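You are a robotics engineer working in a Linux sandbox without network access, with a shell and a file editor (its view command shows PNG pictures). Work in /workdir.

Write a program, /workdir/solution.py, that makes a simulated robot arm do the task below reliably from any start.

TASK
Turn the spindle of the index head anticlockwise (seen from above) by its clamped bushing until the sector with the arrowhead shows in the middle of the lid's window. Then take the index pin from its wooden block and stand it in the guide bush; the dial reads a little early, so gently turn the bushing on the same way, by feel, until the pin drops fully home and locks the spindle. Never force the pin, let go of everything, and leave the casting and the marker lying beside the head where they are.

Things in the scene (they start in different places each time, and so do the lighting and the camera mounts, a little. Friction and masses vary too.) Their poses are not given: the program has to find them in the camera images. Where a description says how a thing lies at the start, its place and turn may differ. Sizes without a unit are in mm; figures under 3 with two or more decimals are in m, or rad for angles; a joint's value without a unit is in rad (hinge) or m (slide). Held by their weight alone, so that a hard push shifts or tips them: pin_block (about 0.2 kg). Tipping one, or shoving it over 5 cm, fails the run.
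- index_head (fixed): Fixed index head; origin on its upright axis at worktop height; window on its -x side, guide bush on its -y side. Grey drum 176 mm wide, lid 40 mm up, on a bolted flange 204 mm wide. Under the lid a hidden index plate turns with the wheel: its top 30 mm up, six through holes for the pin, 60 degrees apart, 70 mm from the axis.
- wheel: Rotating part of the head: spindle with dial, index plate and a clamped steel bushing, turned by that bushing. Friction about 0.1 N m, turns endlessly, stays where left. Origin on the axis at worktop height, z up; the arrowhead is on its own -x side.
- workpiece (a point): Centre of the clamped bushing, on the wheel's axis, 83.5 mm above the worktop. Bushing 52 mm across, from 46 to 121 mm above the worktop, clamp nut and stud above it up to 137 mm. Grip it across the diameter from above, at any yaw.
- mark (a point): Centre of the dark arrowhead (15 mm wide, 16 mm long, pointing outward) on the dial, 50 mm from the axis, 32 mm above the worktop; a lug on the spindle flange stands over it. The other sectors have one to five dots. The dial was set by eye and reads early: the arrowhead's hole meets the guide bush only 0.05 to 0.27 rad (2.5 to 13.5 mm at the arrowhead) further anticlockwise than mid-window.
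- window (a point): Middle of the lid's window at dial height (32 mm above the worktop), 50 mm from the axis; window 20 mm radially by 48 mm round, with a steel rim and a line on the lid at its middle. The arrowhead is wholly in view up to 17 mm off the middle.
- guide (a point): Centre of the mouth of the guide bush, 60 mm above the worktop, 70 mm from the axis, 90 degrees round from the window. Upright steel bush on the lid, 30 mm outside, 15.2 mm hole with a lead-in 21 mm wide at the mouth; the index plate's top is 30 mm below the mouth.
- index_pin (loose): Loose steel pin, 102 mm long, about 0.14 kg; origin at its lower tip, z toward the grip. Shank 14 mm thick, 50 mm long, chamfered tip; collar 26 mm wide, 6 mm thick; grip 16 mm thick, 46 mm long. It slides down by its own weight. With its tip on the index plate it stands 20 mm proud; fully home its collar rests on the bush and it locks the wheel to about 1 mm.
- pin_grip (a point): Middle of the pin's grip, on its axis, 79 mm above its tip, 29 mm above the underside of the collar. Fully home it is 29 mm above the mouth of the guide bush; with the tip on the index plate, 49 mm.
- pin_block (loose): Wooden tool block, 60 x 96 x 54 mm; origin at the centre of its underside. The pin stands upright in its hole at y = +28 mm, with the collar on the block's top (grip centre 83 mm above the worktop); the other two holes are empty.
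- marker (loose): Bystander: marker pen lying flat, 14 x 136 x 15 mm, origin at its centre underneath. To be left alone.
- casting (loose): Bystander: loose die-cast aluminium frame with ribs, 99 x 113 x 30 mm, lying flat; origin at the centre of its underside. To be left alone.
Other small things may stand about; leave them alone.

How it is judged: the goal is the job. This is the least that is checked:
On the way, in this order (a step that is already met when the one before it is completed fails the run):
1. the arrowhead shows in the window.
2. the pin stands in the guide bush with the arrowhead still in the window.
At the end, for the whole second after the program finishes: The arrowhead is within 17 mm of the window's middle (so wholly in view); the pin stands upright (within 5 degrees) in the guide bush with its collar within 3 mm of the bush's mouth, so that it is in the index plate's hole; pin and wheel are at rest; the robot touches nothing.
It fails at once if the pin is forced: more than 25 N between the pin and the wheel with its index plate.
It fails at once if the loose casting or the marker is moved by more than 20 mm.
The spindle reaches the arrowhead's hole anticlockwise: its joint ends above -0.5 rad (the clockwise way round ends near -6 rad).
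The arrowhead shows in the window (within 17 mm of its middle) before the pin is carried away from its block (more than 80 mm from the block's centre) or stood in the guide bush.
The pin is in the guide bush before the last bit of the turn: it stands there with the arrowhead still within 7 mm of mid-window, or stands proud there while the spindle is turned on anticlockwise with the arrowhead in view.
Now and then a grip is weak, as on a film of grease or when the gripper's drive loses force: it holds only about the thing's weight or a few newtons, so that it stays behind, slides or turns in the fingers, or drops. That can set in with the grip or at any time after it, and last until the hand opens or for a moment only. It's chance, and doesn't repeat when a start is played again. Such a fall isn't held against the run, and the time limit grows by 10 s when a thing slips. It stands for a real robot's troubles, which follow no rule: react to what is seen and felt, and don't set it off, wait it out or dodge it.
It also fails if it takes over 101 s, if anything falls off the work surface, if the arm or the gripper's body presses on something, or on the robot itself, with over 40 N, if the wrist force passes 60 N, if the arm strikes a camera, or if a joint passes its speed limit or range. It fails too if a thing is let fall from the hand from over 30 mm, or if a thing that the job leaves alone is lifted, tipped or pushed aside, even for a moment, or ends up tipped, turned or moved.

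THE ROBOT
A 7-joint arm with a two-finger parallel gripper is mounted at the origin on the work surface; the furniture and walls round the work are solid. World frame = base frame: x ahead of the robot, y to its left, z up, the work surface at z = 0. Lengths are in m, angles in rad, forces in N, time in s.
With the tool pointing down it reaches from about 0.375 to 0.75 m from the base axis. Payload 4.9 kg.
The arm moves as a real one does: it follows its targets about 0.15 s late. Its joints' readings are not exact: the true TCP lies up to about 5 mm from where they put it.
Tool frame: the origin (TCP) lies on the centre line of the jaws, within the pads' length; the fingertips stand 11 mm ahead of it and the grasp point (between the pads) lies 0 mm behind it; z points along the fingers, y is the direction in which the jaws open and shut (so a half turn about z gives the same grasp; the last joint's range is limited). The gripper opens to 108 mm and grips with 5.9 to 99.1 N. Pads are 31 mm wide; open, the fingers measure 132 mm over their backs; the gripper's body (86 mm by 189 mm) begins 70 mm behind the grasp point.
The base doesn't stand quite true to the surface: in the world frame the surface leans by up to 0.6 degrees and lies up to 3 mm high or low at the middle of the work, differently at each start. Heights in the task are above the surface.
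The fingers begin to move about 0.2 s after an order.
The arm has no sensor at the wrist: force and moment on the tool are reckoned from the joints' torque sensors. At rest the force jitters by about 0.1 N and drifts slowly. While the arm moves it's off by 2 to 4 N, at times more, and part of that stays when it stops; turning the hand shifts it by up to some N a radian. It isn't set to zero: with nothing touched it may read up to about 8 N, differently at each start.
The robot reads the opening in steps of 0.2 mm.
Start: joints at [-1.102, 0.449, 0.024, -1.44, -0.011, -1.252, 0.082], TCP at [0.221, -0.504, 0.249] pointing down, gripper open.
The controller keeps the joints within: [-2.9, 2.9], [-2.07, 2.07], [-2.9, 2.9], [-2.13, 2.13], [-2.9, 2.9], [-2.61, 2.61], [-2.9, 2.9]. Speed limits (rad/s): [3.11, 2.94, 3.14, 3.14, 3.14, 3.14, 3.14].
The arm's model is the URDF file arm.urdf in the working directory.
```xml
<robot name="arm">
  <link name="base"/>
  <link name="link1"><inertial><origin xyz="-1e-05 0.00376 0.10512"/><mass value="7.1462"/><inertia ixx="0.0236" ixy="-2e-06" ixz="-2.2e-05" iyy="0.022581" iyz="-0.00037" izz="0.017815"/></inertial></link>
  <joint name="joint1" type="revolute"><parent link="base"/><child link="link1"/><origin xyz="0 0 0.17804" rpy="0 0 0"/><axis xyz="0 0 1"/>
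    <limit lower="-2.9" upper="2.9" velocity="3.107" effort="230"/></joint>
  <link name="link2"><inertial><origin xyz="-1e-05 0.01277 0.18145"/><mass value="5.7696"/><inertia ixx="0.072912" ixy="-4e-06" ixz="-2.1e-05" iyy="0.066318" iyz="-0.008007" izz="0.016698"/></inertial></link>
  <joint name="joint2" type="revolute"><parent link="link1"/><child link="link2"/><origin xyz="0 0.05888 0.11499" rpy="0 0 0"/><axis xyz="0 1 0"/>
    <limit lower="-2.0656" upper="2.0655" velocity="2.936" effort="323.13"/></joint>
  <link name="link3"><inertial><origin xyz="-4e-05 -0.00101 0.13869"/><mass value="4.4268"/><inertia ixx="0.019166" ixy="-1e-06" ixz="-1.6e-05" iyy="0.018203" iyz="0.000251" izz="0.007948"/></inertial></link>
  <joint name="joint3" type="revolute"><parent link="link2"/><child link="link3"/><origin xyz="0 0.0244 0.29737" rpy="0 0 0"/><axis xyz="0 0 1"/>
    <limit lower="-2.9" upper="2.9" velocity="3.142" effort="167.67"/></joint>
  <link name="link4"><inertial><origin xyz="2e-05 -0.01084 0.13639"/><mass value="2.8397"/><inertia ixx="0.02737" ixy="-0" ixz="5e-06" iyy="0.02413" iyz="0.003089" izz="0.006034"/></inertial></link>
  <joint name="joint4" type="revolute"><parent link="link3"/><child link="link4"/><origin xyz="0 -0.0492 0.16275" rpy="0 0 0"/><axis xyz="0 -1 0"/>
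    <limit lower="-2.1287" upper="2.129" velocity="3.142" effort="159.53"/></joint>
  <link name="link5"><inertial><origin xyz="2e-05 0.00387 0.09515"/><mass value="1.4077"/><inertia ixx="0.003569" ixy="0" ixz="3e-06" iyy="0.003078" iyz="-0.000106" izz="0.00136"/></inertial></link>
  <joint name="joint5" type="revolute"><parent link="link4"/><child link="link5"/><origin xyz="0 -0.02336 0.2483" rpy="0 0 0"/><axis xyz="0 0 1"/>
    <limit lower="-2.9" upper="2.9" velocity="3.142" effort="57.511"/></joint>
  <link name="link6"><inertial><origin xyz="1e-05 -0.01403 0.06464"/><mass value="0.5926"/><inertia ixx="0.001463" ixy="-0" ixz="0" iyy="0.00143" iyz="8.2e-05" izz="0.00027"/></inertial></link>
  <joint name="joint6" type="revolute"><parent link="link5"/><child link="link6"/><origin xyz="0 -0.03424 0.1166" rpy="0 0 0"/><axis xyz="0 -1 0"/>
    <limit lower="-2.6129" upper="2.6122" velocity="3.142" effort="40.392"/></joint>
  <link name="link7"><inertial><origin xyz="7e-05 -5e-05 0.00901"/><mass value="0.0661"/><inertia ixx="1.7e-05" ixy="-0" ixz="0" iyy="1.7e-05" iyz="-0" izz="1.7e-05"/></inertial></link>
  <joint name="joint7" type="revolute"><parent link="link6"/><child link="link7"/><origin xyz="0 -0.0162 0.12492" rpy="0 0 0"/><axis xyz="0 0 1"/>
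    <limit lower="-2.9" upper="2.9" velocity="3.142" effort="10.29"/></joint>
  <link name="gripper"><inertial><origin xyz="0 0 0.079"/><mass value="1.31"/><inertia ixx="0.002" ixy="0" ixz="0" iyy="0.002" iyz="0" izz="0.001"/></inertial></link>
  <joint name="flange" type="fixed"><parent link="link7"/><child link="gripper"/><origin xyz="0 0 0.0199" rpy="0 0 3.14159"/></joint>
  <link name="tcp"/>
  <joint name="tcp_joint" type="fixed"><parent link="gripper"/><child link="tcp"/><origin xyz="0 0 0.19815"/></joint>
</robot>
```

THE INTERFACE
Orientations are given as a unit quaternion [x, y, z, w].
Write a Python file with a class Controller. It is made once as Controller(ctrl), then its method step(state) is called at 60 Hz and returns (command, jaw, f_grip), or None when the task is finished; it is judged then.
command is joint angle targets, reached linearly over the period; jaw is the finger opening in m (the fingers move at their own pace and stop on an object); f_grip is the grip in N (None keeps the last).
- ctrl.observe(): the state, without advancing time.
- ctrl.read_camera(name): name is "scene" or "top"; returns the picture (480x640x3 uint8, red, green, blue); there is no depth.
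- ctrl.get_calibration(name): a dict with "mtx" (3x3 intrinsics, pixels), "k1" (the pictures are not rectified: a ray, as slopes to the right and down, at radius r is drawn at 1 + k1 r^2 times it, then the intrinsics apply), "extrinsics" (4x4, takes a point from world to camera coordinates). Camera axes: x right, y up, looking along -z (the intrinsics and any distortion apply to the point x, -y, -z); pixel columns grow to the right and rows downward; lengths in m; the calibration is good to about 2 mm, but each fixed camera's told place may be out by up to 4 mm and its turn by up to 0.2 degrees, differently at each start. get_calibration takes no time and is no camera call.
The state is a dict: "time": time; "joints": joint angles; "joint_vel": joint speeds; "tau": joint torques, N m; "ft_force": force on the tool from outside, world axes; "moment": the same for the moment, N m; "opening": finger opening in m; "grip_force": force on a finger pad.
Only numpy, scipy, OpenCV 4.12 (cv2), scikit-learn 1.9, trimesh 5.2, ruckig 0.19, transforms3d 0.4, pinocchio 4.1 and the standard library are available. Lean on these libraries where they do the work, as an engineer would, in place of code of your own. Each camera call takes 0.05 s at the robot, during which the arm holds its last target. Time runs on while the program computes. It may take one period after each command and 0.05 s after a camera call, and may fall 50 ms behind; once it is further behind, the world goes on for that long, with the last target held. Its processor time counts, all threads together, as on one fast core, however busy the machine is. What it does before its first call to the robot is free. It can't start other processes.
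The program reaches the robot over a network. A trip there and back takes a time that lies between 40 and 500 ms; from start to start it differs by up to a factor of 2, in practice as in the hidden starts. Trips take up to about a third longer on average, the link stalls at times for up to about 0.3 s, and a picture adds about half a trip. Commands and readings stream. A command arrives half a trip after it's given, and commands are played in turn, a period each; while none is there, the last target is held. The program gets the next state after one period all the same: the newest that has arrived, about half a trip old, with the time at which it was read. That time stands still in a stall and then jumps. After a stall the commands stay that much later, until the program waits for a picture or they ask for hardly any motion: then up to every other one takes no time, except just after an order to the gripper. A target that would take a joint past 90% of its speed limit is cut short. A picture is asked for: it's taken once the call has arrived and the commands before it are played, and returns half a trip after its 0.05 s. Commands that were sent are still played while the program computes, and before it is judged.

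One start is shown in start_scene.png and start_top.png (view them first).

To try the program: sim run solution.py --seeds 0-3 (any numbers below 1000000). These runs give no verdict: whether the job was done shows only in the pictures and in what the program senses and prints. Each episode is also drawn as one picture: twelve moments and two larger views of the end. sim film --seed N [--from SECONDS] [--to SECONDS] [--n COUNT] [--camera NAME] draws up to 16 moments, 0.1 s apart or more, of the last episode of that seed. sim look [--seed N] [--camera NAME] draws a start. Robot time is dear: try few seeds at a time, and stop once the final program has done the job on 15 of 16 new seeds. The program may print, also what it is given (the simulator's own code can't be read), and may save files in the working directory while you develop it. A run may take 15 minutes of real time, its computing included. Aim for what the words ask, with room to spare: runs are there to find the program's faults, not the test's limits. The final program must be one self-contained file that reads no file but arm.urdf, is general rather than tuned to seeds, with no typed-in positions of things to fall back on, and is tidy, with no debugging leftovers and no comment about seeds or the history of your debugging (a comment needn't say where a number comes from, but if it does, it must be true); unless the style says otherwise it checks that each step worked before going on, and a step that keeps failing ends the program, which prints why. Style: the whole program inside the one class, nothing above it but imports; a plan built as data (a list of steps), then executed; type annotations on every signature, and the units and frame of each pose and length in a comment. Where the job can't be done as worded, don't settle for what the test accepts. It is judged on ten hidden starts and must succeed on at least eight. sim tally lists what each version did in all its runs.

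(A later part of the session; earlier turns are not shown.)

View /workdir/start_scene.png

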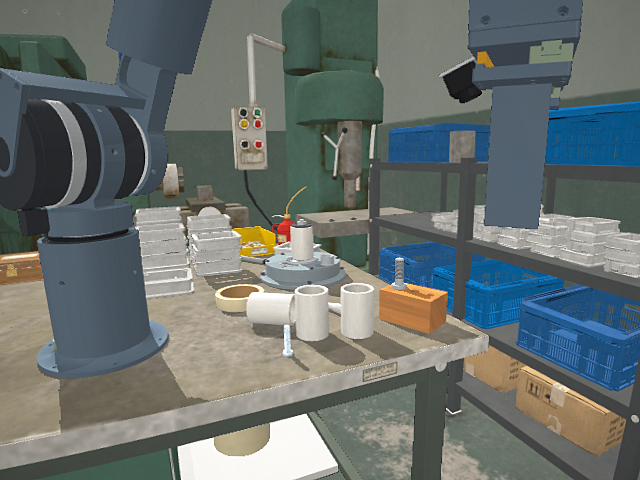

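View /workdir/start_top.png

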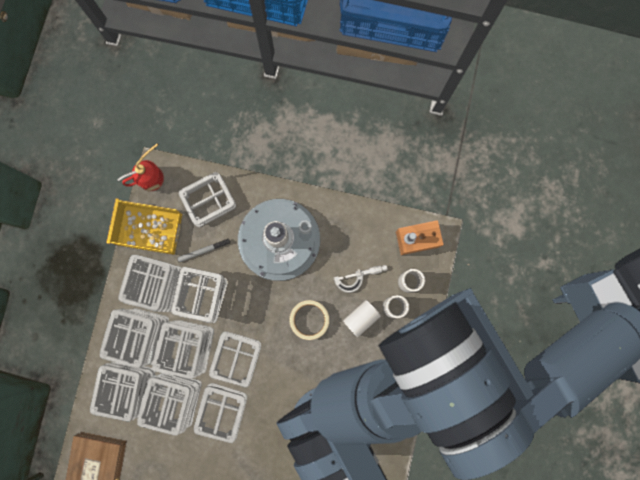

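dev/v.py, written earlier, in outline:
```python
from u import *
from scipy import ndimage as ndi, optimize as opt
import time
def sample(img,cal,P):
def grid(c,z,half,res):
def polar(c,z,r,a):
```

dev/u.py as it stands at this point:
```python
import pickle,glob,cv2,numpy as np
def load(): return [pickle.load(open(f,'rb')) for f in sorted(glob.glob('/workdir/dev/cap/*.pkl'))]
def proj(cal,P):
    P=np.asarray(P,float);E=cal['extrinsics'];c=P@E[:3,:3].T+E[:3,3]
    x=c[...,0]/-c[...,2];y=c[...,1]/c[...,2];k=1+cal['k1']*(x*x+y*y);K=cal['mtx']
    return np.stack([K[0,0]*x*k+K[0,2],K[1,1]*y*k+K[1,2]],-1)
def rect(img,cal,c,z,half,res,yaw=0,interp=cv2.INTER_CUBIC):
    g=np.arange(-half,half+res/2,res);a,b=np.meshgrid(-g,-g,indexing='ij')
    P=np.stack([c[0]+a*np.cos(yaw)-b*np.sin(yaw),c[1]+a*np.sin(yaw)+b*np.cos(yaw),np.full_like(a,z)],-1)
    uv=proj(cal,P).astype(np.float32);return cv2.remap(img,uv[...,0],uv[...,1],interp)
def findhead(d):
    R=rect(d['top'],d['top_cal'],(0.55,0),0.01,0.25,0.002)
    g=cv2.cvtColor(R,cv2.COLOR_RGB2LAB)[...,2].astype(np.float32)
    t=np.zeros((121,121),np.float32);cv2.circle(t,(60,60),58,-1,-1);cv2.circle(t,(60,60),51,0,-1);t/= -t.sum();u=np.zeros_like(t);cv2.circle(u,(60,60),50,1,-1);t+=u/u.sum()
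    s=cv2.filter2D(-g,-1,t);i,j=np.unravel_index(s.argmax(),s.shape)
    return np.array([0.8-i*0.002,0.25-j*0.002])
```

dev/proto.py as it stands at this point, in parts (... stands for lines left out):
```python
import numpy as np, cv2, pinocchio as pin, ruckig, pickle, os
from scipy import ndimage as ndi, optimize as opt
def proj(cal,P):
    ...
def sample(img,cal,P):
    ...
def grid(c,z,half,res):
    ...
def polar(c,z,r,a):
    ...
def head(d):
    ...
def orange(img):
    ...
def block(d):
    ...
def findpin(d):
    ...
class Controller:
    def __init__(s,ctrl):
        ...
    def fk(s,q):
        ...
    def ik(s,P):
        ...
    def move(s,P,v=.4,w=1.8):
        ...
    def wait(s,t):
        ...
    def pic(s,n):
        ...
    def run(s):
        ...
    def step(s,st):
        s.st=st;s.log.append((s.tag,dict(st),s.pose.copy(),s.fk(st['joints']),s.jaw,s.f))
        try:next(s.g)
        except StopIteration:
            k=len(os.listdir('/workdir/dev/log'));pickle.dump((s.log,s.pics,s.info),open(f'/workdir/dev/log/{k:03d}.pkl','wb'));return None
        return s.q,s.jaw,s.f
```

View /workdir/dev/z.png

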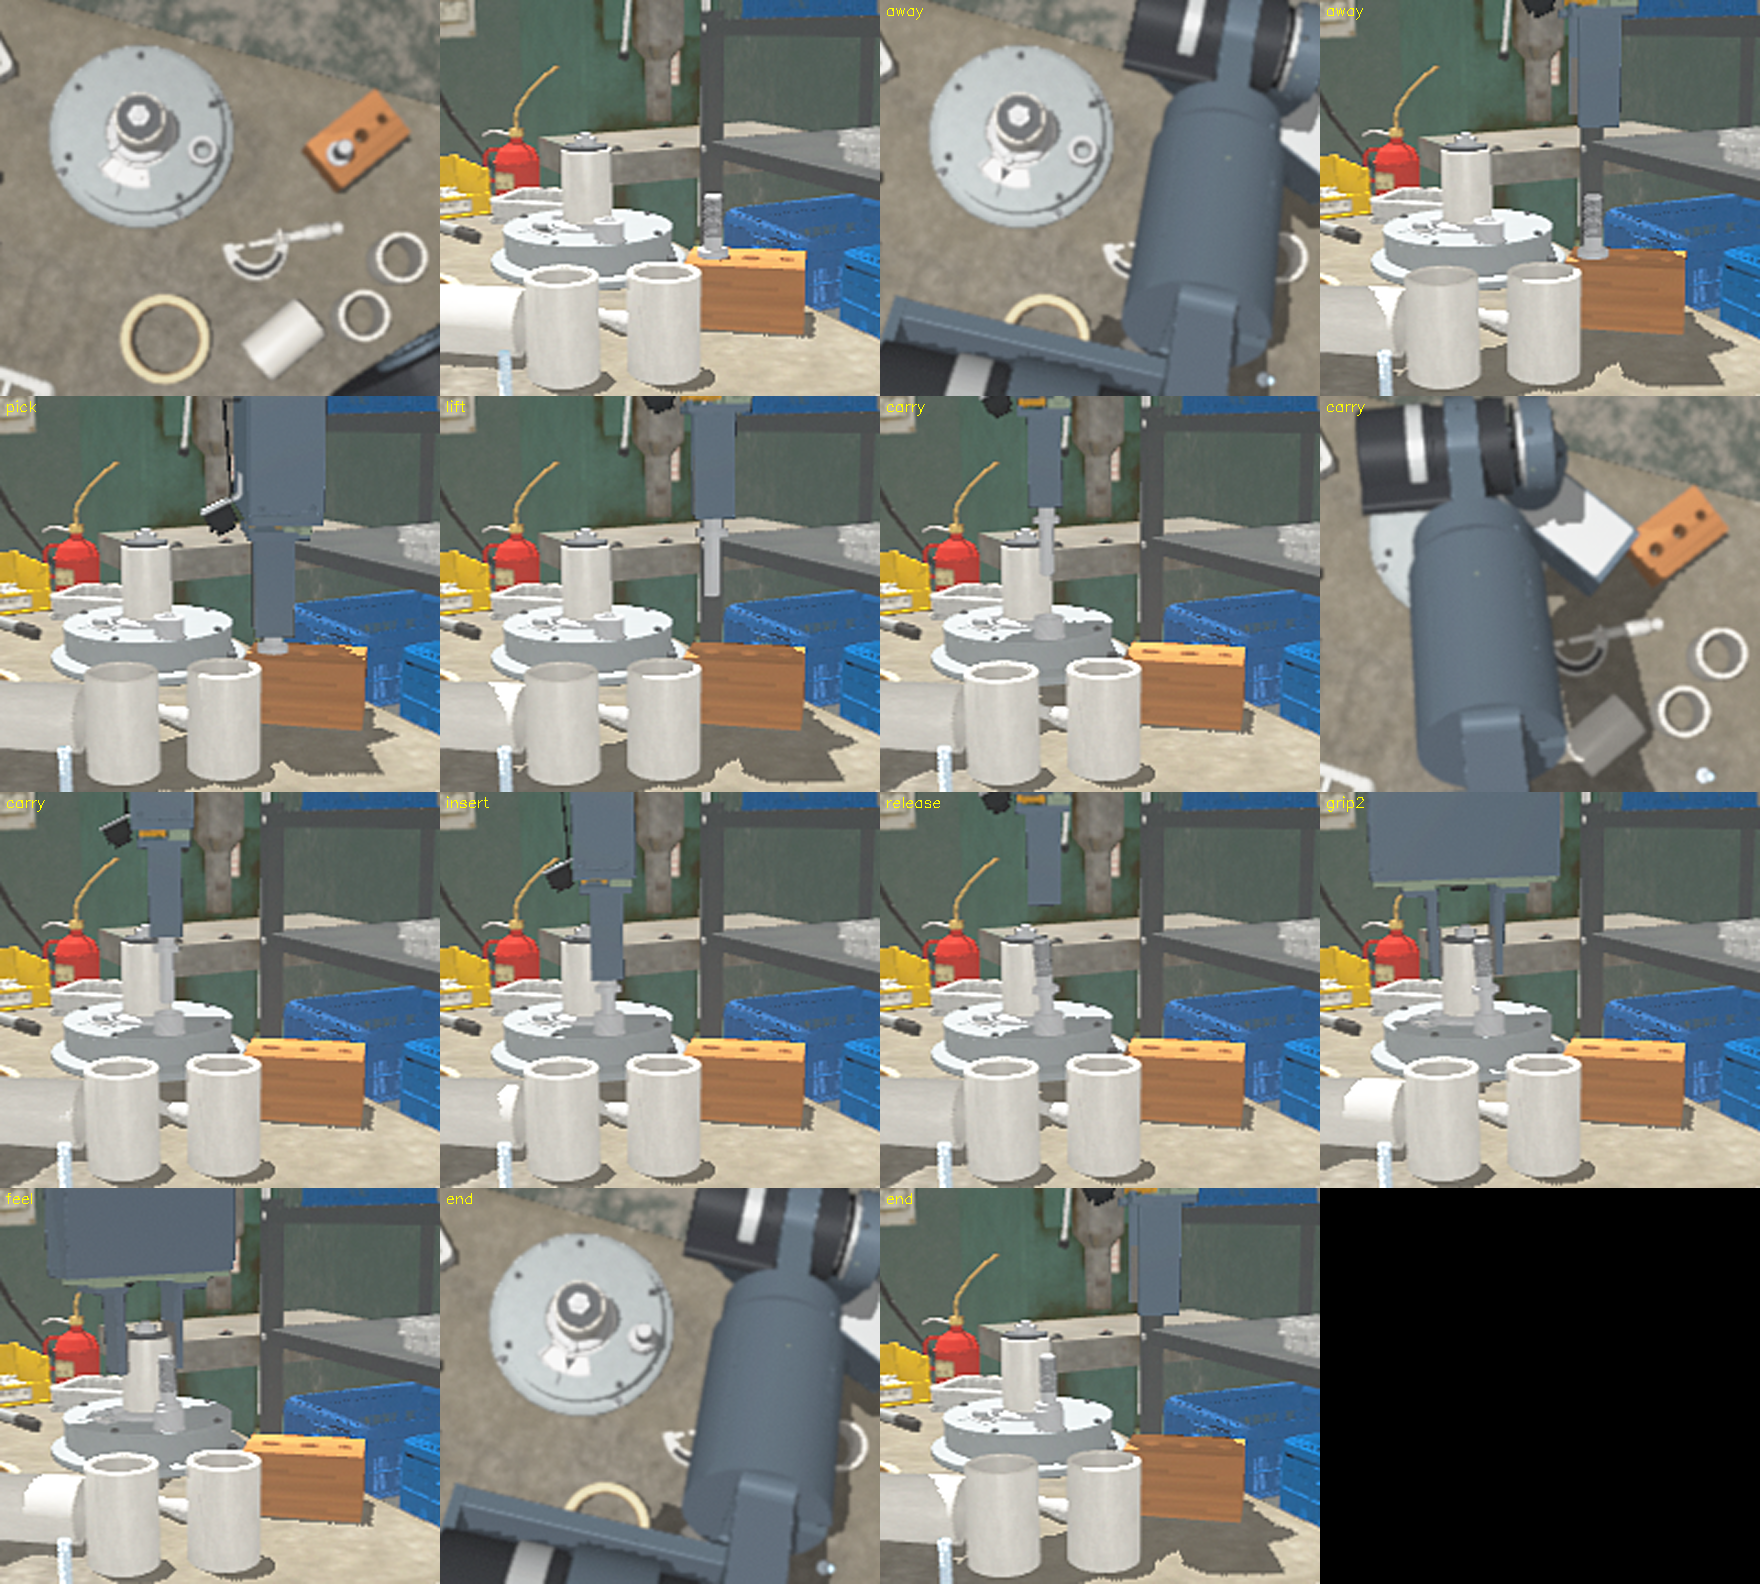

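```bash
cd /workdir; cat > dev/d.py <<'E'
from v import *
log,pics,info=pickle.load(open('/workdir/dev/log/000.pkl','rb'));x=info['x'];cal=info['cal']
tops=[p[2] for p in pics if p[1]=='top'];sc=[p[2] for p in pics if p[1]=='scene']
A=[]
for im,a in((tops[1],0),(tops[3],0.13)):
    G=grid((-.05,0),0,.03,.0001);c,s=np.cos(x[2]+a),np.sin(x[2]+a);P=G@np.array([[c,s,0],[-s,c,0],[0,0,1]])+[*x[:2],.032]
    W=sample(im,cal['top'],P)[::-1,::-1,::-1].copy();print(W[200:400:10,300,1]);print(W[250,200:400:10,1])
    cv2.polylines(W,[np.array([[225,220],[375,220],[300,380]])],True,(0,0,255));A.append(W)
D=[cv2.resize(np.clip(cv2.absdiff(sc[i],sc[0])[150:330,310:410].max(-1)*5.,0,255).astype(np.uint8),None,fx=3,fy=3) for i in (3,4,7,10)]
D=cv2.cvtColor(np.hstack(D),cv2.COLOR_GRAY2BGR)
cv2.imwrite('/workdir/dev/z.png',np.vstack([np.hstack(A)[:,:1200],D]))
E
python dev/d.py
```

View /workdir/dev/z.png

```text
[215 226 224 203 176 144 123 111 107 109 121 131 144 167 189 213 227 236 241 237]
[248 251 248 228 202 172 149 138 131 136 144 151 160 180 203 230 244 248 251 249]
[232 223 205 180 152 132 122 123 134 146 159 178 191 207 221 232 245 247 247 245]
[250 252 238 214 185 162 149 137 135 135 132 135 158 190 223 241 247 252 250 248]
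```

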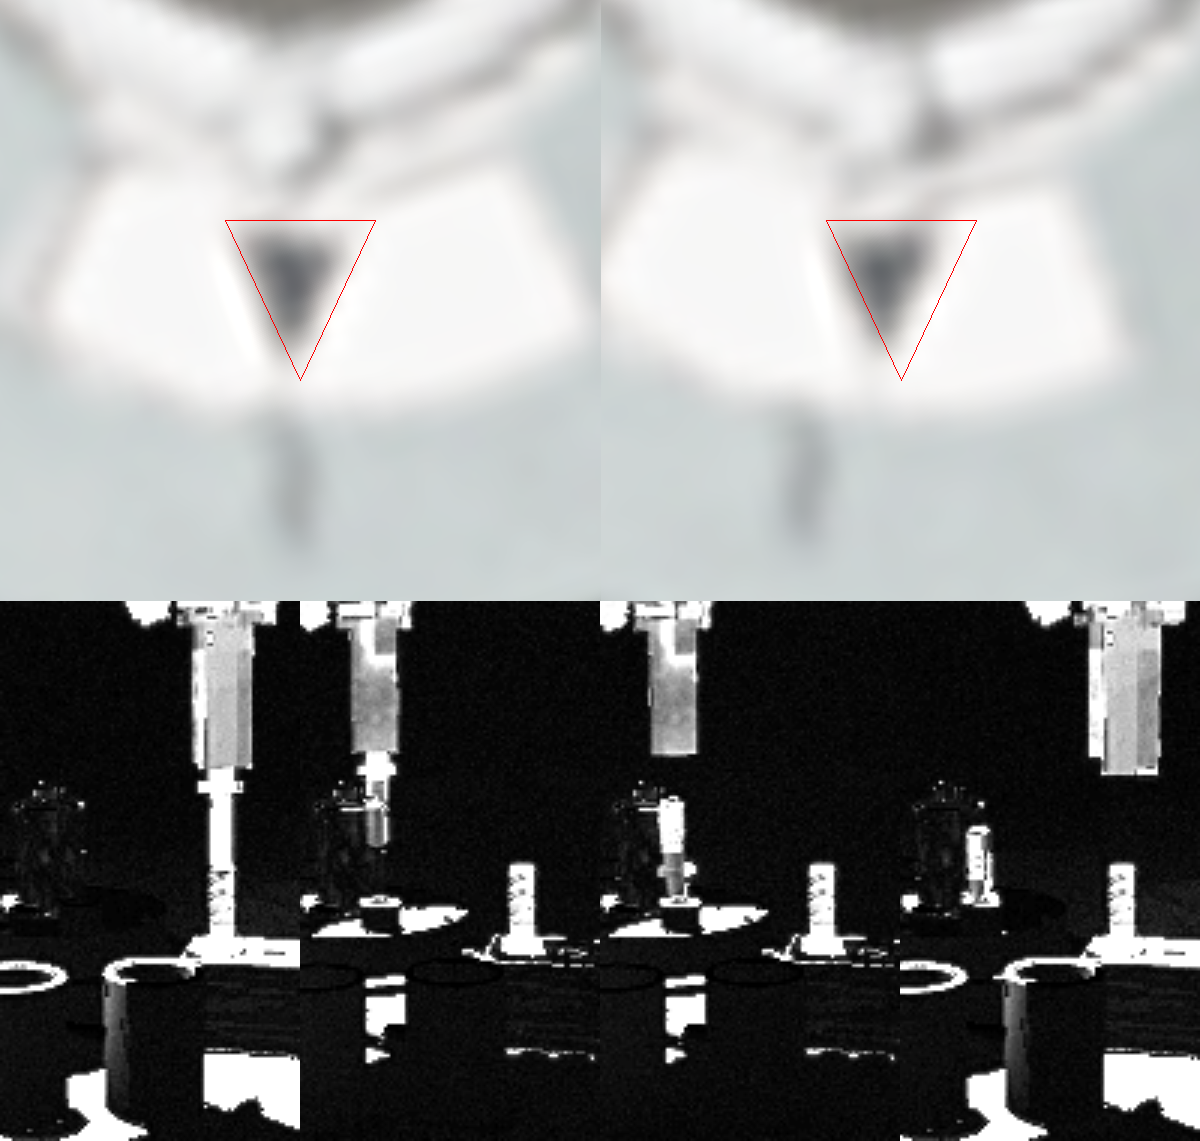

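```bash
cd /workdir; cat > solution.py <<'E'
from collections.abc import Callable, Generator
from typing import Any, NamedTuple

import cv2
import numpy as np
import pinocchio
import ruckig
from scipy import ndimage, optimize


class Controller:
    """Dials the index head to its arrowhead and locks it with the index pin.

    Units are m, rad, N and s. Positions are in the world frame (the arm's base) unless a comment
    says otherwise. A hand pose is [x, y, z, yaw] of the TCP with the tool pointing down; yaw is
    the azimuth of the tool's x axis, and the jaws close at right angles to it. A dial angle is
    measured about the spindle from mid-window, anticlockwise seen from above.

    Actions are generators that yield once per control period.
    """

    Action = Generator[None, None, Any]

    class Step(NamedTuple):
        name: str
        action: Callable[[], Generator[None, None, Any]]
        tries: int

    class Failed(Exception):
        """A step's check did not pass; `resume` names the step to go back to, if not itself."""

        def __init__(self, reason: str, resume: str | None = None) -> None:
            super().__init__(reason)
            self.resume = resume

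    class Sighting(NamedTuple):
        """One end of the pin as the scene camera sees it."""
        right: float  # m, to the camera's right of the place searched
        height: float  # m, world z
        lean: float  # rad from upright, top to the camera's right

    PERIOD = 1 / 60  # s

    # Index head. Heights: m above the worktop. Radii: m from the axis.
    SCREW_ANGLES = np.radians([20, 75, 130, 230, 310])  # rad, head frame, measured in pictures
    SCREW_RADIUS, SCREW_Z = 0.082, 0.041
    WASHER_Z, NUT_Z = 0.125, 0.131
    DIAL_RADIUS, DIAL_Z = 0.050, 0.032
    GUIDE_RADIUS, MOUTH_Z, PLATE_Z = 0.070, 0.060, 0.030
    BUSHING_WIDTH = 0.0522  # m, as the gripper reads it

    # Pin: m along its axis from the tip. Block: m, its own frame.
    PIN_COLLAR, PIN_COLLAR_TOP, PIN_GRIP, PIN_LENGTH = 0.050, 0.056, 0.079, 0.102
    PIN_WIDTH = 0.016  # m, across the grip
    PIN_DROP = 0.020  # m, from standing proud to fully home
    BLOCK_SIZE, BLOCK_HEIGHT, BLOCK_HOLE = (0.060, 0.096), 0.054, 0.028
    STORED_TIP_Z = BLOCK_HEIGHT - PIN_COLLAR  # m above the worktop, pin in its block

    # Dial angles, rad.
    SECTOR = np.pi / 3
    DIAL_AIM, DIAL_TOLERANCE = -0.015, 0.03  # a hair early, so that the hole is still ahead
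    DIAL_IN_VIEW = 0.34
    SWEEP_START, SWEEP_END = -0.05, 0.31  # the hole lies between these

    # Hand. Heights: m, world z of the TCP. Openings: m. Grips: N.
    TRAVEL_Z, BUSHING_Z = 0.180, 0.100
    OPEN_WIDE, OPEN_BUSHING, OPEN_PIN, OPEN_AT_GUIDE = 0.095, 0.078, 0.045, 0.034
    GRIP_LIGHT, GRIP_FIRM = 6.0, 25.0
    GRIP_FEEL = 12.0  # the pads slip on the bushing long before the pin is forced
    TOUCH_FORCE = 6.0  # N, upward on the tool
    LOCK_MOMENT = 0.28  # N m about world z, well above the spindle's friction

    def __init__(self, ctrl: Any) -> None:
        self.ctrl = ctrl
        self.model = pinocchio.buildModelFromUrdf("arm.urdf")
        self.data = self.model.createData()
        self.tcp = self.model.getFrameId("tcp")
        self.cameras = {name: ctrl.get_calibration(name) for name in ("top", "scene")}
        self.state = ctrl.observe()

        self.lookout = np.array(self.state["joints"])  # rad; here the arm hides nothing
        self.joints = self.lookout.copy()  # rad, commanded
        self.jaw, self.grip = self.OPEN_WIDE, self.GRIP_LIGHT  # m and N, commanded

        self.head = np.zeros(2)  # m, world xy of the spindle's axis by the top camera
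        self.head_yaw = 0.0  # rad, world azimuth of the head's x axis
        self.pin = np.zeros(2)  # m, world xy of the pin in its block by the top camera
        self.offset = np.zeros(2)  # m, world xy: a place by the arm minus the same by the camera
        self.dial: float | None = None  # rad, the arrowhead's dial angle while it is in view
        self.next_sector = 0.0  # rad, dial angle of the next sector that may bear the arrowhead
        self.backdrop = np.zeros(0)  # scene picture with the pin in its block
        self.proud_height = 0.0  # m, world z of the proud pin's top by the scene camera

        plan = [
            self.Step("find the head", self.find_head_and_pin, 3),
            self.Step("feel for the axis", self.feel_for_axis, 3),
            self.Step("dial the arrowhead", self.dial_arrowhead, 8),
            self.Step("take the pin", self.take_pin, 4),
            self.Step("stand the pin in the guide", self.stand_pin, 4),
            self.Step("turn until locked", self.turn_until_locked, 4),
        ]
        self.routine = self.execute(plan)

    def step(self, state: dict[str, Any]) -> tuple[np.ndarray, float, float] | None:
        self.state = state
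        try:
            next(self.routine)
        except StopIteration:
            return None
        return self.joints, self.jaw, self.grip

    def execute(self, plan: list[Step]) -> Action:
        """Run the steps in order, repeating one that fails until its tries are used up."""
        names = [step.name for step in plan]
        failures = [0] * len(plan)
        index = 0
        while index < len(plan):
            step = plan[index]
            try:
                yield from step.action()
                index += 1
            except self.Failed as failure:
                failures[index] += 1
                if failures[index] >= step.tries:
                    print(f"Giving up: '{step.name}' failed {step.tries} times: {failure}")
                    return
                print(f"'{step.name}' needs another try: {failure}")
                index = names.index(failure.resume or step.name)
        print("Done: the arrowhead is in the window and the pin is home.")

    # ------------------------------------------------------------------ steps

    def find_head_and_pin(self) -> Action:
        yield
        picture = self.ctrl.read_camera("top")
        self.head, self.head_yaw = self.locate_head(picture)
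        self.pin = self.locate_stored_pin(picture)
        self.read_dial(picture)

    def feel_for_axis(self) -> Action:
        """Tie the camera to the arm by pinching the fixed bushing in two directions."""
        azimuth = np.arctan2(self.head[1], self.head[0])
        for yaw in (azimuth, azimuth - np.pi / 2):
            yield from self.straddle_bushing(yaw, self.OPEN_WIDE)
            across = self.direction(yaw + np.pi / 2)  # world xy, along the jaws' travel
            free_force = self.state["ft_force"][:2]
            yield from self.close(self.GRIP_LIGHT)
            # The arm yields towards the axis; any gap left at one pad is the rest of the way.
            side = np.sign((self.state["ft_force"][:2] - free_force) @ across)
            gap = self.state["opening"] - self.BUSHING_WIDTH
            if not -0.002 < gap < 0.030:
                raise self.Failed("the jaws did not meet the bushing")
            error = (self.measured_pose()[:2] - self.head - self.offset) @ across
            self.offset += across * (error + side * max(gap, 0.0) / 2)

    def dial_arrowhead(self) -> Action:
        """Bring the arrowhead, or else the next sector, to mid-window and look at it."""
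        turn = self.DIAL_AIM - (self.next_sector if self.dial is None else self.dial)
        yaw = np.arctan2(self.head[1], self.head[0]) - np.pi / 2
        yield from self.straddle_bushing(yaw, self.OPEN_BUSHING)
        yield from self.grasp(self.BUSHING_WIDTH, self.GRIP_FIRM)
        yield from self.move(self.pose() + [0, 0, 0, turn], spin=0.9)
        yield from self.settle()
        yield from self.withdraw(self.OPEN_BUSHING)
        self.read_dial(self.ctrl.read_camera("top"))
        if self.dial is None:
            raise self.Failed("the arrowhead is not in the window yet")
        if abs(self.dial - self.DIAL_AIM) > self.DIAL_TOLERANCE:
            raise self.Failed(f"the arrowhead is {self.dial:+.3f} rad from mid-window")

    def take_pin(self) -> Action:
        yield from self.withdraw(self.OPEN_PIN)
        self.pin = self.locate_stored_pin(self.ctrl.read_camera("top"))
        self.backdrop = self.ctrl.read_camera("scene")
        # Jaws along the scene camera's line of sight: it then sees how the pin sits between them.
        right = self.scene_right(self.guide())
        above = np.r_[self.pin + self.offset, self.TRAVEL_Z, np.arctan2(right[1], right[0])]
        yield from self.swing(self.solve(above))
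        yield from self.move_z(self.STORED_TIP_Z + self.PIN_GRIP)
        yield from self.settle()
        yield from self.grasp(self.PIN_WIDTH, self.GRIP_FIRM)
        yield from self.move(above, speed=0.10, accel=0.4)
        yield from self.settle()
        if not self.holds(self.PIN_WIDTH):
            raise self.Failed("the pin slipped out of the fingers")

    def stand_pin(self) -> Action:
        guide = self.guide()
        above = np.r_[guide + self.offset, self.TRAVEL_Z, self.pose()[3]]
        yield from self.move(above, speed=0.2, accel=0.4)
        yield from self.settle()
        if self.holds(self.PIN_WIDTH):
            yield from self.lower_pin()
        yield from self.withdraw(self.OPEN_AT_GUIDE)
        top = self.locate_pin_in_guide(self.ctrl.read_camera("scene"))
        if top is None:
            raise self.Failed("the pin does not stand in the guide bush", resume="take the pin")
        # A pin that went straight home still gets the test of the lock.
        went_home = top < self.PLATE_Z + self.PIN_LENGTH - self.PIN_DROP / 2
        self.proud_height = top + self.PIN_DROP * went_home

    def lower_pin(self) -> Action:
        """Feed the held pin into the guide bush, to just above the index plate."""
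        above, right = self.pose(), np.r_[self.scene_right(self.guide()), 0, 0]
        tip = self.locate_held_tip(self.ctrl.read_camera("scene"))
        if tip is None:
            raise self.Failed("the pin in the hand cannot be made out")
        hang = above[2] - tip.height  # m, from the TCP down to the tip

        def hand(tip_z: float, shift: float) -> np.ndarray:
            """Hand pose that has the tip at world z `tip_z`, `shift` m to the camera's right."""
            return np.r_[above[:2], tip_z + hang, above[3]] + shift * right

        yield from self.move(hand(self.MOUTH_Z + 0.005, -tip.right), speed=0.08, accel=0.4)
        self.grip = self.GRIP_LIGHT  # the pin now slides or swivels in the pads if it is pushed
        yield from self.settle()
        free_force = self.state["ft_force"][2]

        def touched() -> bool:
            return self.state["ft_force"][2] - free_force > self.TOUCH_FORCE

        # The tip goes into the mouth first; the grip of a leaning pin is then brought over it.
        upright = -tip.right - hang * np.tan(tip.lean)
        stopped = (
            (yield from self.move(hand(self.MOUTH_Z - 0.008, -tip.right), 0.007, stop=touched))
            or (yield from self.move(hand(self.PLATE_Z + 0.003, upright), 0.015, stop=touched))
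            or (yield from self.settle(stop=touched)))
        if stopped:
            touch_z = self.measured_pose()[2]  # m, world z of the TCP
            if touch_z - hang > self.MOUTH_Z - 0.015:
                yield from self.move_z(self.TRAVEL_Z)
                raise self.Failed("the pin caught at the mouth of the guide bush")
            yield from self.move_z(touch_z)

    def turn_until_locked(self) -> Action:
        """Creep on until the spindle resists, then see that the pin is fully down."""
        passed = self.dial > self.SWEEP_END - 0.03
        turn = (self.SWEEP_START if passed else self.SWEEP_END) - self.dial
        sense = np.sign(turn)
        # The fingers stay a quarter turn away from the pin.
        yield from self.straddle_bushing(self.head_yaw - np.pi / 2 - turn / 2, self.OPEN_BUSHING)
        free_moment = self.state["moment"][2]

        def resists() -> bool:
            return sense * (free_moment - self.state["moment"][2]) > self.LOCK_MOMENT

        yield from self.grasp(self.BUSHING_WIDTH, self.GRIP_FEEL)
        locked = ((yield from self.move(self.pose() + [0, 0, 0, turn], spin=0.07, stop=resists))
                  or (yield from self.settle(stop=resists)))
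        if locked:  # ease off, so that the hole's wall does not pinch the pin
            yield from self.move(self.pose() - [0, 0, 0, sense * 0.022], spin=0.03)
        yield from self.withdraw(self.OPEN_BUSHING)

        expected = self.dial
        self.read_dial(self.ctrl.read_camera("top"))
        if self.dial is None:
            self.dial = expected
            raise self.Failed("the arrowhead cannot be seen in the window")
        if not locked:
            raise self.Failed("no lock was felt")
        top = self.locate_pin_in_guide(self.ctrl.read_camera("scene"))
        if top is None or self.proud_height - top < self.PIN_DROP - 0.004:
            raise self.Failed("the pin is not seen fully home")

    # ------------------------------------------------------------------ hand

    def straddle_bushing(self, yaw: float, opening: float) -> Action:
        """Bring the open fingers to rest on either side of the bushing."""
        target = np.r_[self.head + self.offset, self.BUSHING_Z, yaw]  # hand pose
        if self.pose()[2] > self.TRAVEL_Z - 0.001:
            self.jaw = opening
            yield from self.swing(self.solve(np.r_[target[:2], self.TRAVEL_Z, yaw]))
        else:
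            yield from self.release(opening)
        yield from self.move(target)
        yield from self.settle()

    def withdraw(self, opening: float) -> Action:
        """Let go, rise and swing out of the cameras' way."""
        yield from self.release(opening)
        if self.pose()[2] < self.TRAVEL_Z:
            yield from self.move_z(self.TRAVEL_Z)
        yield from self.swing(self.lookout)

    def grasp(self, width: float, force: float) -> Action:
        """Close lightly on a thing `width` m wide, then tighten to `force` N."""
        yield from self.close(self.GRIP_LIGHT)
        self.grip = force

        def tight() -> bool:
            return self.holds(width) and self.state["grip_force"] > 0.7 * force

        if not (yield from self.wait_until(tight, 1.5)):
            raise self.Failed(f"poor grip: {self.state['grip_force']:.1f} N "
                              f"at an opening of {self.state['opening'] * 1000:.1f} mm")

    def close(self, force: float) -> Action:
        """Close the jaws with `force` N and wait until they stand still."""
        before = self.state["opening"]
        self.jaw, self.grip = 0.0, force
        opening, since = before, self.state["time"]

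        def stopped() -> bool:
            nonlocal opening, since
            if abs(self.state["opening"] - opening) > 0.0003:
                opening, since = self.state["opening"], self.state["time"]
            return opening < before - 0.003 and self.state["time"] - since > 0.2

        yield from self.wait_until(stopped, 3.0)

    def release(self, opening: float) -> Action:
        """Open the jaws to `opening` m."""
        self.jaw = opening

        def is_open() -> bool:
            return self.state["opening"] > opening - 0.010

        if not (yield from self.wait_until(is_open, 3.0)):
            raise self.Failed("the jaws do not open")

    def holds(self, width: float) -> bool:
        return abs(self.state["opening"] - width) < 0.003

    # ------------------------------------------------------------------ arm

    def forward(self, joints: np.ndarray) -> np.ndarray:
        """Hand pose at the given joint angles."""
        pinocchio.framesForwardKinematics(self.model, self.data, np.asarray(joints))
        frame = self.data.oMf[self.tcp]
        return np.r_[frame.translation, np.arctan2(frame.rotation[1, 0], frame.rotation[0, 0])]

    def pose(self) -> np.ndarray:
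        """Commanded hand pose."""
        return self.forward(self.joints)

    def measured_pose(self) -> np.ndarray:
        """Hand pose by the newest joint readings."""
        return self.forward(self.state["joints"])

    def solve(self, pose: np.ndarray) -> np.ndarray:
        """Joint angles near the commanded ones for a hand pose; joint 3 stays where it is."""
        cos, sin = self.direction(pose[3])
        rotation = np.array([[cos, sin, 0], [sin, -cos, 0], [0, 0, -1]])  # tool to world
        joints, free = self.joints.copy(), [0, 1, 3, 4, 5, 6]
        for _ in range(100):
            jacobian = pinocchio.computeFrameJacobian(
                self.model, self.data, joints, self.tcp, pinocchio.LOCAL_WORLD_ALIGNED)
            frame = pinocchio.updateFramePlacement(self.model, self.data, self.tcp)
            error = np.r_[pose[:3] - frame.translation, pinocchio.log3(rotation @ frame.rotation.T)]
            if np.abs(error).max() < 1e-6:
                if np.all(np.abs(joints) < self.model.upperPositionLimit - 0.02):
                    return joints
                break
            change = np.linalg.solve(jacobian[:, free], error)
            joints[free] += change * min(1.0, 0.1 / np.abs(change).max())
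        raise self.Failed(f"the hand pose {np.round(pose, 3)} is out of reach")

    def profile(self, start: np.ndarray, goal: np.ndarray, speed: list[float],
                accel: list[float]) -> list[np.ndarray]:
        """Smooth straight path from rest to rest, one point per period."""
        request = ruckig.InputParameter(len(start))
        request.current_position, request.target_position = list(start), list(goal)
        request.max_velocity, request.max_acceleration = speed, accel
        request.max_jerk = [7 * limit for limit in accel]
        request.synchronization = ruckig.Synchronization.Phase
        path = ruckig.Trajectory(len(start))
        ruckig.Ruckig(len(start)).calculate(request, path)
        times = np.arange(0, path.duration, self.PERIOD) + self.PERIOD
        return [np.array(path.at_time(min(time, path.duration))[0]) for time in times]

    def swing(self, goal: np.ndarray) -> Action:
        """Move in joint space to the joint angles `goal`."""
        for self.joints in self.profile(self.joints, goal, [1.5] * 6 + [2.0], [3.5] * 6 + [6.0]):
            yield

    def move(self, goal: np.ndarray, speed: float = 0.3, accel: float = 1.0, spin: float = 1.8,
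             stop: Callable[[], bool] | None = None) -> Action:
        """Move straight to a hand pose (m/s, m/s^2, rad/s). Returns whether `stop` ended it."""
        for pose in self.profile(self.pose(), goal, [speed] * 3 + [spin], [accel] * 3 + [6.0]):
            if stop and stop():
                return True
            self.joints = self.solve(pose)
            yield
        return False

    def move_z(self, height: float) -> Action:
        """Move straight up or down to the world z `height`."""
        goal = self.pose()
        goal[2] = height
        yield from self.move(goal)

    def settle(self, stop: Callable[[], bool] | None = None) -> Action:
        """Wait until the late readings show the arm at its target. Returns what `stop` says."""
        goal = self.pose()

        def arrived() -> bool:
            error = np.abs(self.measured_pose() - goal)
            still = np.abs(self.state["joint_vel"]).max() < 0.01
            return (still and error[:3].max() < 0.002 and error[3] < 0.005) or bool(stop and stop())

        yield from self.wait_until(arrived, 1.6)
        return bool(stop and stop())

    def wait_until(self, condition: Callable[[], bool], timeout: float) -> Action:
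        """Hold still until `condition` is met, `timeout` s at most. Returns whether it was."""
        for _ in range(round(timeout / self.PERIOD)):
            if condition():
                return True
            yield
        return False

    # ------------------------------------------------------------------ geometry

    @staticmethod
    def direction(azimuth: float | np.ndarray) -> np.ndarray:
        """World xy unit vectors."""
        return np.stack([np.cos(azimuth), np.sin(azimuth)], axis=-1)

    @staticmethod
    def at_height(xy: np.ndarray, height: float | np.ndarray) -> np.ndarray:
        """World points from world xy and z."""
        return np.stack(np.broadcast_arrays(xy[..., 0], xy[..., 1], height), axis=-1)

    @staticmethod
    def square(centre: np.ndarray, half: float, pitch: float) -> np.ndarray:
        """Grid of xy points in m round `centre`; rows run along x, columns along y."""
        ticks = np.arange(-half, half + pitch / 2, pitch)
        return centre + np.stack(np.meshgrid(ticks, ticks, indexing="ij"), axis=-1)

    def guide(self) -> np.ndarray:
        """World xy of the guide bush by the top camera."""
        return self.head + self.GUIDE_RADIUS * self.direction(self.head_yaw - np.pi / 2)

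    def camera_place(self, camera: str) -> np.ndarray:
        """World position of a camera."""
        return np.linalg.inv(self.cameras[camera]["extrinsics"])[:3, 3]

    def scene_right(self, xy: np.ndarray) -> np.ndarray:
        """World xy unit vector to the right of the scene camera's line of sight to `xy`."""
        sight = xy - self.camera_place("scene")[:2]
        return np.array([sight[1], -sight[0]]) / np.linalg.norm(sight)

    def project(self, camera: str, points: np.ndarray) -> np.ndarray:
        """Pixels (column, row) of world points."""
        calibration = self.cameras[camera]
        extrinsics, intrinsics = calibration["extrinsics"], calibration["mtx"]
        local = points @ extrinsics[:3, :3].T + extrinsics[:3, 3]  # m, camera frame
        slopes = local[..., :2] / local[..., 2:] * [-1, 1]
        slopes *= 1 + calibration["k1"] * (slopes ** 2).sum(axis=-1, keepdims=True)
        return slopes @ intrinsics[:2, :2].T + intrinsics[:2, 2]

    def sample(self, camera: str, image: np.ndarray, points: np.ndarray) -> np.ndarray:
        """Values of a camera's image at an array of world points."""
        pixels = self.project(camera, points).astype(np.float32).reshape(-1, points.shape[-2], 2)
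        values = cv2.remap(image, pixels, None, cv2.INTER_CUBIC, borderMode=cv2.BORDER_REPLICATE)
        return values.reshape(points.shape[:-1] + image.shape[2:])

    # ------------------------------------------------------------------ top camera

    @staticmethod
    def log_grey(picture: np.ndarray) -> np.ndarray:
        """Brightness on a scale where contrast hardly depends on the lighting."""
        return np.log(cv2.cvtColor(picture, cv2.COLOR_RGB2GRAY).astype(np.float32) + 10)

    def workspace(self, height: float) -> np.ndarray:
        """World points 2 mm apart that cover the arm's reach ahead, at world z `height`."""
        return self.at_height(self.square(np.array([0.45, 0.0]), 0.45, 0.002), height)

    def locate_head(self, picture: np.ndarray) -> tuple[np.ndarray, float]:
        """World xy and yaw of the head: a bright nut on a dark washer amid the lid's screws."""
        grey = self.log_grey(picture)
        spots = cv2.GaussianBlur(grey, (0, 0), 2.0) - cv2.GaussianBlur(grey, (0, 0), 0.8)
        plane = self.workspace(self.WASHER_Z)
        radius = np.linalg.norm(self.square(np.zeros(2), 0.024, 0.002), axis=-1)  # m
        match = np.nan_to_num(cv2.matchTemplate(
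            self.sample("top", grey, plane), np.float32(radius < 0.010), cv2.TM_CCOEFF_NORMED,
            mask=np.float32(radius < 0.021)), posinf=0, neginf=0)
        peaks = np.argwhere(match == ndimage.maximum_filter(match, 9))
        peaks = peaks[np.argsort(-match[tuple(peaks.T)])[:4]] + len(radius) // 2

        def screws(centre: np.ndarray, yaw: np.ndarray) -> np.ndarray:
            """World points of the screws."""
            ring = self.SCREW_RADIUS * self.direction(yaw + self.SCREW_ANGLES)
            return self.at_height(centre + ring, self.SCREW_Z)

        centres = np.concatenate([self.square(plane[row, column, :2], 0.003, 0.0015).reshape(-1, 2)
                                  for row, column in peaks])
        yaws = np.arange(-np.pi, np.pi, 0.02)
        darkness = self.sample("top", spots, screws(centres[:, None, None], yaws[:, None]))
        score = np.sort(darkness, axis=-1)[..., :3].mean(axis=-1)  # of the faintest three
        if score.max() < 0.08:
            raise self.Failed("the index head is not in the picture")
        best_centre, best_yaw = np.unravel_index(score.argmax(), score.shape)
        spline = ndimage.spline_filter(spots)
        scale = np.array([0.001, 0.001, 0.001 / self.SCREW_RADIUS])  # 1 mm at a screw

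        def misfit(scaled: np.ndarray) -> float:
            x, y, yaw = scaled * scale
            pixels = self.project("top", screws(np.array([x, y]), yaw))
            return -ndimage.map_coordinates(spline, pixels.T[::-1], prefilter=False).sum()

        guess = np.r_[centres[best_centre], yaws[best_yaw]]
        fit = optimize.minimize(misfit, guess / scale).x * scale
        return fit[:2], fit[2]

    def read_dial(self, picture: np.ndarray) -> None:
        """Set the arrowhead's dial angle if it is in view, and that of the next sector to come."""
        grey = self.log_grey(picture)
        window = self.head_yaw + np.pi  # rad, world azimuth

        def brightness(angles: np.ndarray, radii: np.ndarray, height: float) -> np.ndarray:
            """Mean over `radii` (m from the axis) at each dial angle, at world z `height`."""
            xy = self.head + radii[:, None, None] * self.direction(window + angles)
            return self.sample("top", grey, self.at_height(xy, height)).mean(axis=0)

        angles = np.arange(-0.40, self.DIAL_IN_VIEW + 0.02, 0.004)
        radii = self.DIAL_RADIUS + np.linspace(-0.004, 0.003, 8)
        before, centre, after = (
            ndimage.gaussian_filter1d(brightness(angles + shift, radii, self.DIAL_Z), 8)
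            for shift in (-0.14, 0.0, 0.14))
        contrast = np.minimum(before, after) - centre  # a shadow's edge is bright on one side only
        self.dial = None
        if contrast.max() > 0.25:
            near = np.abs(angles - angles[contrast.argmax()]) < 0.05
            self.dial = float(angles[near][(before + after - 2 * centre)[near].argmax()])

        # The corners of the hexagonal clamp nut point at the borders between the sectors.
        angles = np.linspace(0, 2 * np.pi, 72, endpoint=False)
        outline = brightness(angles, np.linspace(0.008, 0.013, 6), self.NUT_Z)
        middle = np.angle(outline @ np.exp(6j * angles)) / 6 + self.SECTOR / 2
        self.next_sector = -self.DIAL_IN_VIEW - (-self.DIAL_IN_VIEW - middle) % self.SECTOR

    def locate_stored_pin(self, picture: np.ndarray) -> np.ndarray:
        """World xy of the pin standing in its block: a grey patch on the orange wood."""
        plane = self.workspace(self.BLOCK_HEIGHT)
        hsv = cv2.cvtColor(self.sample("top", picture, plane), cv2.COLOR_RGB2HSV)
        contours, _ = cv2.findContours(cv2.inRange(hsv, (4, 115, 50), (19, 255, 255)),
                                       cv2.RETR_EXTERNAL, cv2.CHAIN_APPROX_SIMPLE)
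        for contour in contours:
            (column, row), size, _ = cv2.minAreaRect(contour)
            if np.abs(np.sort(size) * 0.002 - self.BLOCK_SIZE).max() > 0.018:
                continue
            block = plane[round(row), round(column), :2]  # m, world xy
            collar_z = self.STORED_TIP_Z + self.PIN_COLLAR_TOP
            patch = self.at_height(self.square(block, 0.07, 0.0005), collar_z)
            red, _, blue = cv2.split(self.sample("top", picture, patch).astype(np.float32))
            warmth = (red - blue) / (red + blue + 10)
            wood = warmth > 0.55 * np.median(warmth[100:180, 100:180])
            labels, count = ndimage.label(ndimage.binary_fill_holes(wood) & ~wood)
            if count == 0:
                continue
            steel = patch[labels == 1 + np.bincount(labels.ravel())[1:].argmax(), :2]

            # An upright pin covers its collar and its grip, which perspective draws out to a side.
            eye = self.camera_place("top")
            grip = self.PIN_LENGTH - self.PIN_COLLAR_TOP
            reach = (steel.mean(axis=0) - eye[:2]) * grip / (eye[2] - collar_z - grip)  # m, xy
            cells = self.square(np.zeros(2), 0.04, 0.0005)  # m, xy from the pin's axis
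            along = np.clip(cells @ reach / (reach @ reach), 0, 1)[..., None]
            shape = cells[(np.linalg.norm(cells, axis=-1) < 0.013)
                          | (np.linalg.norm(cells - along * reach, axis=-1) < self.PIN_WIDTH / 2)]
            pin = steel.mean(axis=0) - shape.mean(axis=0)
            if (0.7 < len(steel) / len(shape) < 1.4
                    and abs(np.linalg.norm(pin - block) - self.BLOCK_HOLE) < 0.008):
                return pin
        raise self.Failed("no pin is seen standing in the wooden block")

    # ------------------------------------------------------------------ scene camera

    def sight_pin(self, picture: np.ndarray, xy: np.ndarray, heights: tuple[float, float],
                  hanging: bool) -> Sighting | None:
        """Find the pin's outline near world `xy` in what has changed since the backdrop.

        The end looked for, between the world z `heights`, is the tip of a hanging pin or the top
        of a standing one.
        """
        pitch, size = 0.0005, 0.060  # m: patch resolution, reach of the outline from its end
        change = np.minimum(cv2.absdiff(picture, self.backdrop).max(axis=-1) / np.float32(20), 1)
        across = np.arange(-0.045, 0.045, pitch)  # m, to the camera's right
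        up = np.arange(heights[0] - size, heights[1] + size, pitch)  # m, world z
        points = self.at_height(xy + across[:, None] * self.scene_right(xy), up[:, None])
        patch = self.sample("scene", change, points)

        half_up, half_across = round(size / pitch), round(0.028 / pitch)
        dz, dx = np.mgrid[-half_up:half_up + 1, -half_across:half_across + 1] * pitch
        best, sighting = 0.35, None
        for lean in np.radians(np.arange(-12, 12.1, 1.0)) if hanging else [0.0]:
            side = np.abs(dx * np.cos(lean) - dz * np.sin(lean))  # m, from the pin's axis
            along = (dx * np.sin(lean) + dz * np.cos(lean)) * (1 if hanging else -1)  # m, from end
            if hanging:
                radius, length = np.where(along > self.PIN_COLLAR, 0.013, 0.007), 0.056
            else:
                radius, length = self.PIN_WIDTH / 2, 0.030
            inside = (side < radius + 0.001) & (along > 0) & (along < length)
            around = (side < radius + 0.006) & (along > -0.008) & (along < length) & ~inside
            template = np.float32(inside / inside.sum() - around / around.sum())
            _, score, _, (column, row) = cv2.minMaxLoc(
                cv2.matchTemplate(patch, template, cv2.TM_CCORR))
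            if score > best:
                best = score
                sighting = self.Sighting(across[column + half_across], up[row + half_up], lean)
        return sighting

    def scene_error(self, picture: np.ndarray) -> tuple[float, float] | None:
        """The scene camera's error (m to the right, m up), from where the pin left its block."""
        top = self.STORED_TIP_Z + self.PIN_LENGTH  # m, world z
        seen = self.sight_pin(picture, self.pin, (top - 0.015, top + 0.015), hanging=False)
        return None if seen is None else (seen.right, seen.height - top)

    def locate_held_tip(self, picture: np.ndarray) -> Sighting | None:
        """The tip of the pin held above the guide bush, relative to the guide's axis."""
        tip = self.TRAVEL_Z - self.PIN_GRIP  # m, world z if the pin has not slid
        seen = self.sight_pin(picture, self.guide(), (tip - 0.040, tip + 0.022), hanging=True)
        error = self.scene_error(picture)
        if seen is None or error is None:
            return None
        return self.Sighting(seen.right - error[0], seen.height - error[1], seen.lean)

    def locate_pin_in_guide(self, picture: np.ndarray) -> float | None:
        """World z of the pin's top if it stands in the guide bush, proud or home."""
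        proud = self.PLATE_Z + self.PIN_LENGTH  # m, world z
        seen = self.sight_pin(picture, self.guide(), (proud - 0.035, proud + 0.025), hanging=False)
        error = self.scene_error(picture)
        if seen is None or error is None or abs(seen.right - error[0]) > 0.006:
            return None
        top = seen.height - error[1]
        return top if proud - self.PIN_DROP - 0.008 < top < proud + 0.008 else None
E
cat > dev/wrap.py <<'E'

import pickle as _pk, os as _os
_Base = Controller
class _Spy:
    def __init__(s, c, o): s.c=c; s.o=o
    def observe(s): return s.c.observe()
    def get_calibration(s,n): return s.c.get_calibration(n)
    def read_camera(s,n):
        im=s.c.read_camera(n); s.o.pics.append((s.o.tag,n,im,s.o.pose())); return im
class Controller(_Base):
    def __init__(s, ctrl):
        s.pics=[]; s.log=[]; s.tag=''
        super().__init__(_Spy(ctrl,s))
    def execute(s, plan):
        def w(st):
            def a():
                s.tag=st.action.__name__[:8]; print(f"{s.state['time']:.1f} {st.name} off={np.round(s.offset*1e3,1)}")
                yield from st.action()
            return st._replace(action=a)
        return super().execute([w(p) for p in plan])
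    def read_dial(s,p):
        super().read_dial(p); print('   dial',s.dial and round(s.dial,3),'next',round(s.next_sector,3),'nut',round((s.next_sector+.524)%1.047-.524,3))
    def locate_held_tip(s,p):
        r=super().locate_held_tip(p); print('   tip',r and np.round(np.array(r)*1e3,1),'err',np.round(np.array(s.scene_error(p) or (9,9))*1e3,1)); return r
    def locate_pin_in_guide(s,p):
        r=super().locate_pin_in_guide(p); print('   top',r and round(r*1e3,1)); return r
    def step(s, st):
        s.log.append((s.tag,dict(st),s.pose(),s.forward(st['joints']),s.jaw,s.grip))
        r=super().step(st)
        if r is None:
            k=len(_os.listdir('/workdir/dev/log'))
            while _os.path.exists(f'/workdir/dev/log/{k:03d}.pkl'): k+=1
            print('log',k)
            _pk.dump((s.log,s.pics,dict(x=np.r_[s.head,s.head_yaw],pp=s.pin,cal=s.cameras,off=s.offset)),open(f'/workdir/dev/log/{k:03d}.pkl','wb'))
        return r
E
cat > dev/off.py <<'E'
import sys,time;sys.path.insert(0,'/workdir')
from u import *
import solution
class Fake:
    def __init__(s,cal): s.cal=cal
    def get_calibration(s,n): return s.cal[n]
    def observe(s): return {'joints':np.array([-1.102, 0.449, 0.024, -1.44, -0.011, -1.252, 0.082])}
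def make(cal): return solution.Controller(Fake(cal))
if __name__=='__main__':
  np.set_printoptions(precision=4,suppress=True)
  for d in load():
    c=make({n:d[n+'_cal'] for n in('top','scene')});t=time.process_time()
    c.head,c.head_yaw=c.locate_head(d['top']);p=c.locate_stored_pin(d['top']);c.read_dial(d['top'])
    print(c.head,round(c.head_yaw,3),p,(c.locate_stored_pin(d['top2'])-p)*1e3,c.dial,round(c.next_sector,2),round(time.process_time()-t,2))
    g=c.solve(np.r_[c.head,.18,-1.9]);P=np.array([c.forward(q) for q in c.profile(c.joints,g,[1.5]*7,[3.5]*7)]);print('    ',g,P[:,2].min())
  log,pics,info=pickle.load(open('/workdir/dev/log/000.pkl','rb'));c=make(info['cal'])
  tops=[p[2] for p in pics if p[1]=='top'];sc=[p[2] for p in pics if p[1]=='scene']
  c.head,c.head_yaw=c.locate_head(tops[0]);c.pin=c.locate_stored_pin(tops[0]);c.backdrop=sc[0]
  for i in(1,3):c.read_dial(tops[i]);print(c.dial,c.next_sector+np.pi/3)
  t=time.process_time();print(c.locate_held_tip(sc[4]),time.process_time()-t,c.scene_error(sc[4]),c.locate_pin_in_guide(sc[7]),c.locate_pin_in_guide(sc[10]))
E
python dev/off.py
```

```text
[0.475  0.0676] -0.342 [ 0.4477 -0.1432] [0.0209 0.0047] None -0.67 0.24
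     [ 0.2062  0.3759  0.024  -1.7666 -0.0105 -0.9992  2.1342] 0.1800000117236142
[0.4477 0.1098] 0.315 [ 0.4733 -0.1276] [0.0072 0.0019] None -1.12 0.15
     [ 0.3082  0.3409  0.024  -1.8203 -0.0097 -0.9805  2.2362] 0.18000003030297188
[0.4755 0.0891] -0.286 [ 0.4374 -0.2   ] [-0.0069  0.0146] None -0.87 0.22
     [ 0.2494  0.3835  0.024  -1.7548 -0.0106 -1.0034  2.1774] 0.17999999999579133
[0.4425 0.0471] 0.058 [ 0.4788 -0.1195] [0.0135 0.0167] None -1.35 0.17
     [ 0.1765  0.311   0.024  -1.865  -0.0089 -0.9657  2.1045] 0.1800000006511819
[0.4701 0.0745] -0.297 [ 0.4265 -0.2251] [ 0.0105 -0.0138] None -0.89 0.18
     [ 0.2225  0.3688  0.024  -1.7777 -0.0103 -0.9952  2.1505] 0.18000002300352433
[0.4718 0.089 ] -0.154 [ 0.4278 -0.188 ] [0.005  0.0177] None -0.35 0.17
     [ 0.2511  0.3767  0.024  -1.7655 -0.0105 -0.9996  2.1791] 0.179999999995473
[0.4682 0.0756] -0.088 [ 0.447  -0.1579] [-0.0002 -0.0027] None -0.5 0.17
     [ 0.2258  0.3658  0.024  -1.7823 -0.0102 -0.9936  2.1538] 0.18000002477250257
[0.4654 0.1027] -0.191 [ 0.4311 -0.1674] [-0.0014 -0.0058] None -1.15 0.17
     [ 0.2826  0.3701  0.024  -1.7757 -0.0103 -0.996   2.2106] 0.18000000374221004
[0.4439 0.108 ] 0.199 [ 0.4865 -0.0857] [-0.0042  0.0004] None -0.65 0.18
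     [ 0.3071  0.3333  0.024  -1.8319 -0.0095 -0.9766  2.2351] 0.18000002726072975
[0.4661 0.0435] 0.192 [ 0.4579 -0.1288] [0.0322 0.0165] None -0.75 0.26
     [ 0.1597  0.3543  0.024  -1.8    -0.01   -0.9874  2.0877] 0.18000000002401548
[0.4545 0.0937] -0.248 [ 0.4227 -0.1792] [ 0.0143 -0.0021] None -0.97 0.22
     [ 0.2706  0.3467  0.024  -1.8115 -0.0098 -0.9835  2.1986] 0.18000000064283403
[0.4501 0.057 ] -0.331 [ 0.4552 -0.1299] [-0.0112  0.0076] None -1.29 0.18
     [ 0.1949  0.3274  0.024  -1.8407 -0.0093 -0.9736  2.1229] 0.1800000033397194
-0.019999999999999685 -0.03835414217754196
0.09200000000000041 0.11257800447929855
Sighting(right=np.float64(-0.0010000000000000009), height=np.float64(0.09799999999999993), lean=np.float64(0.017453292519943295)) 0.08909206399999992 (np.float64(4.163336342344337e-17), np.float64(0.007000000000000076)) 0.1325 0.113
```

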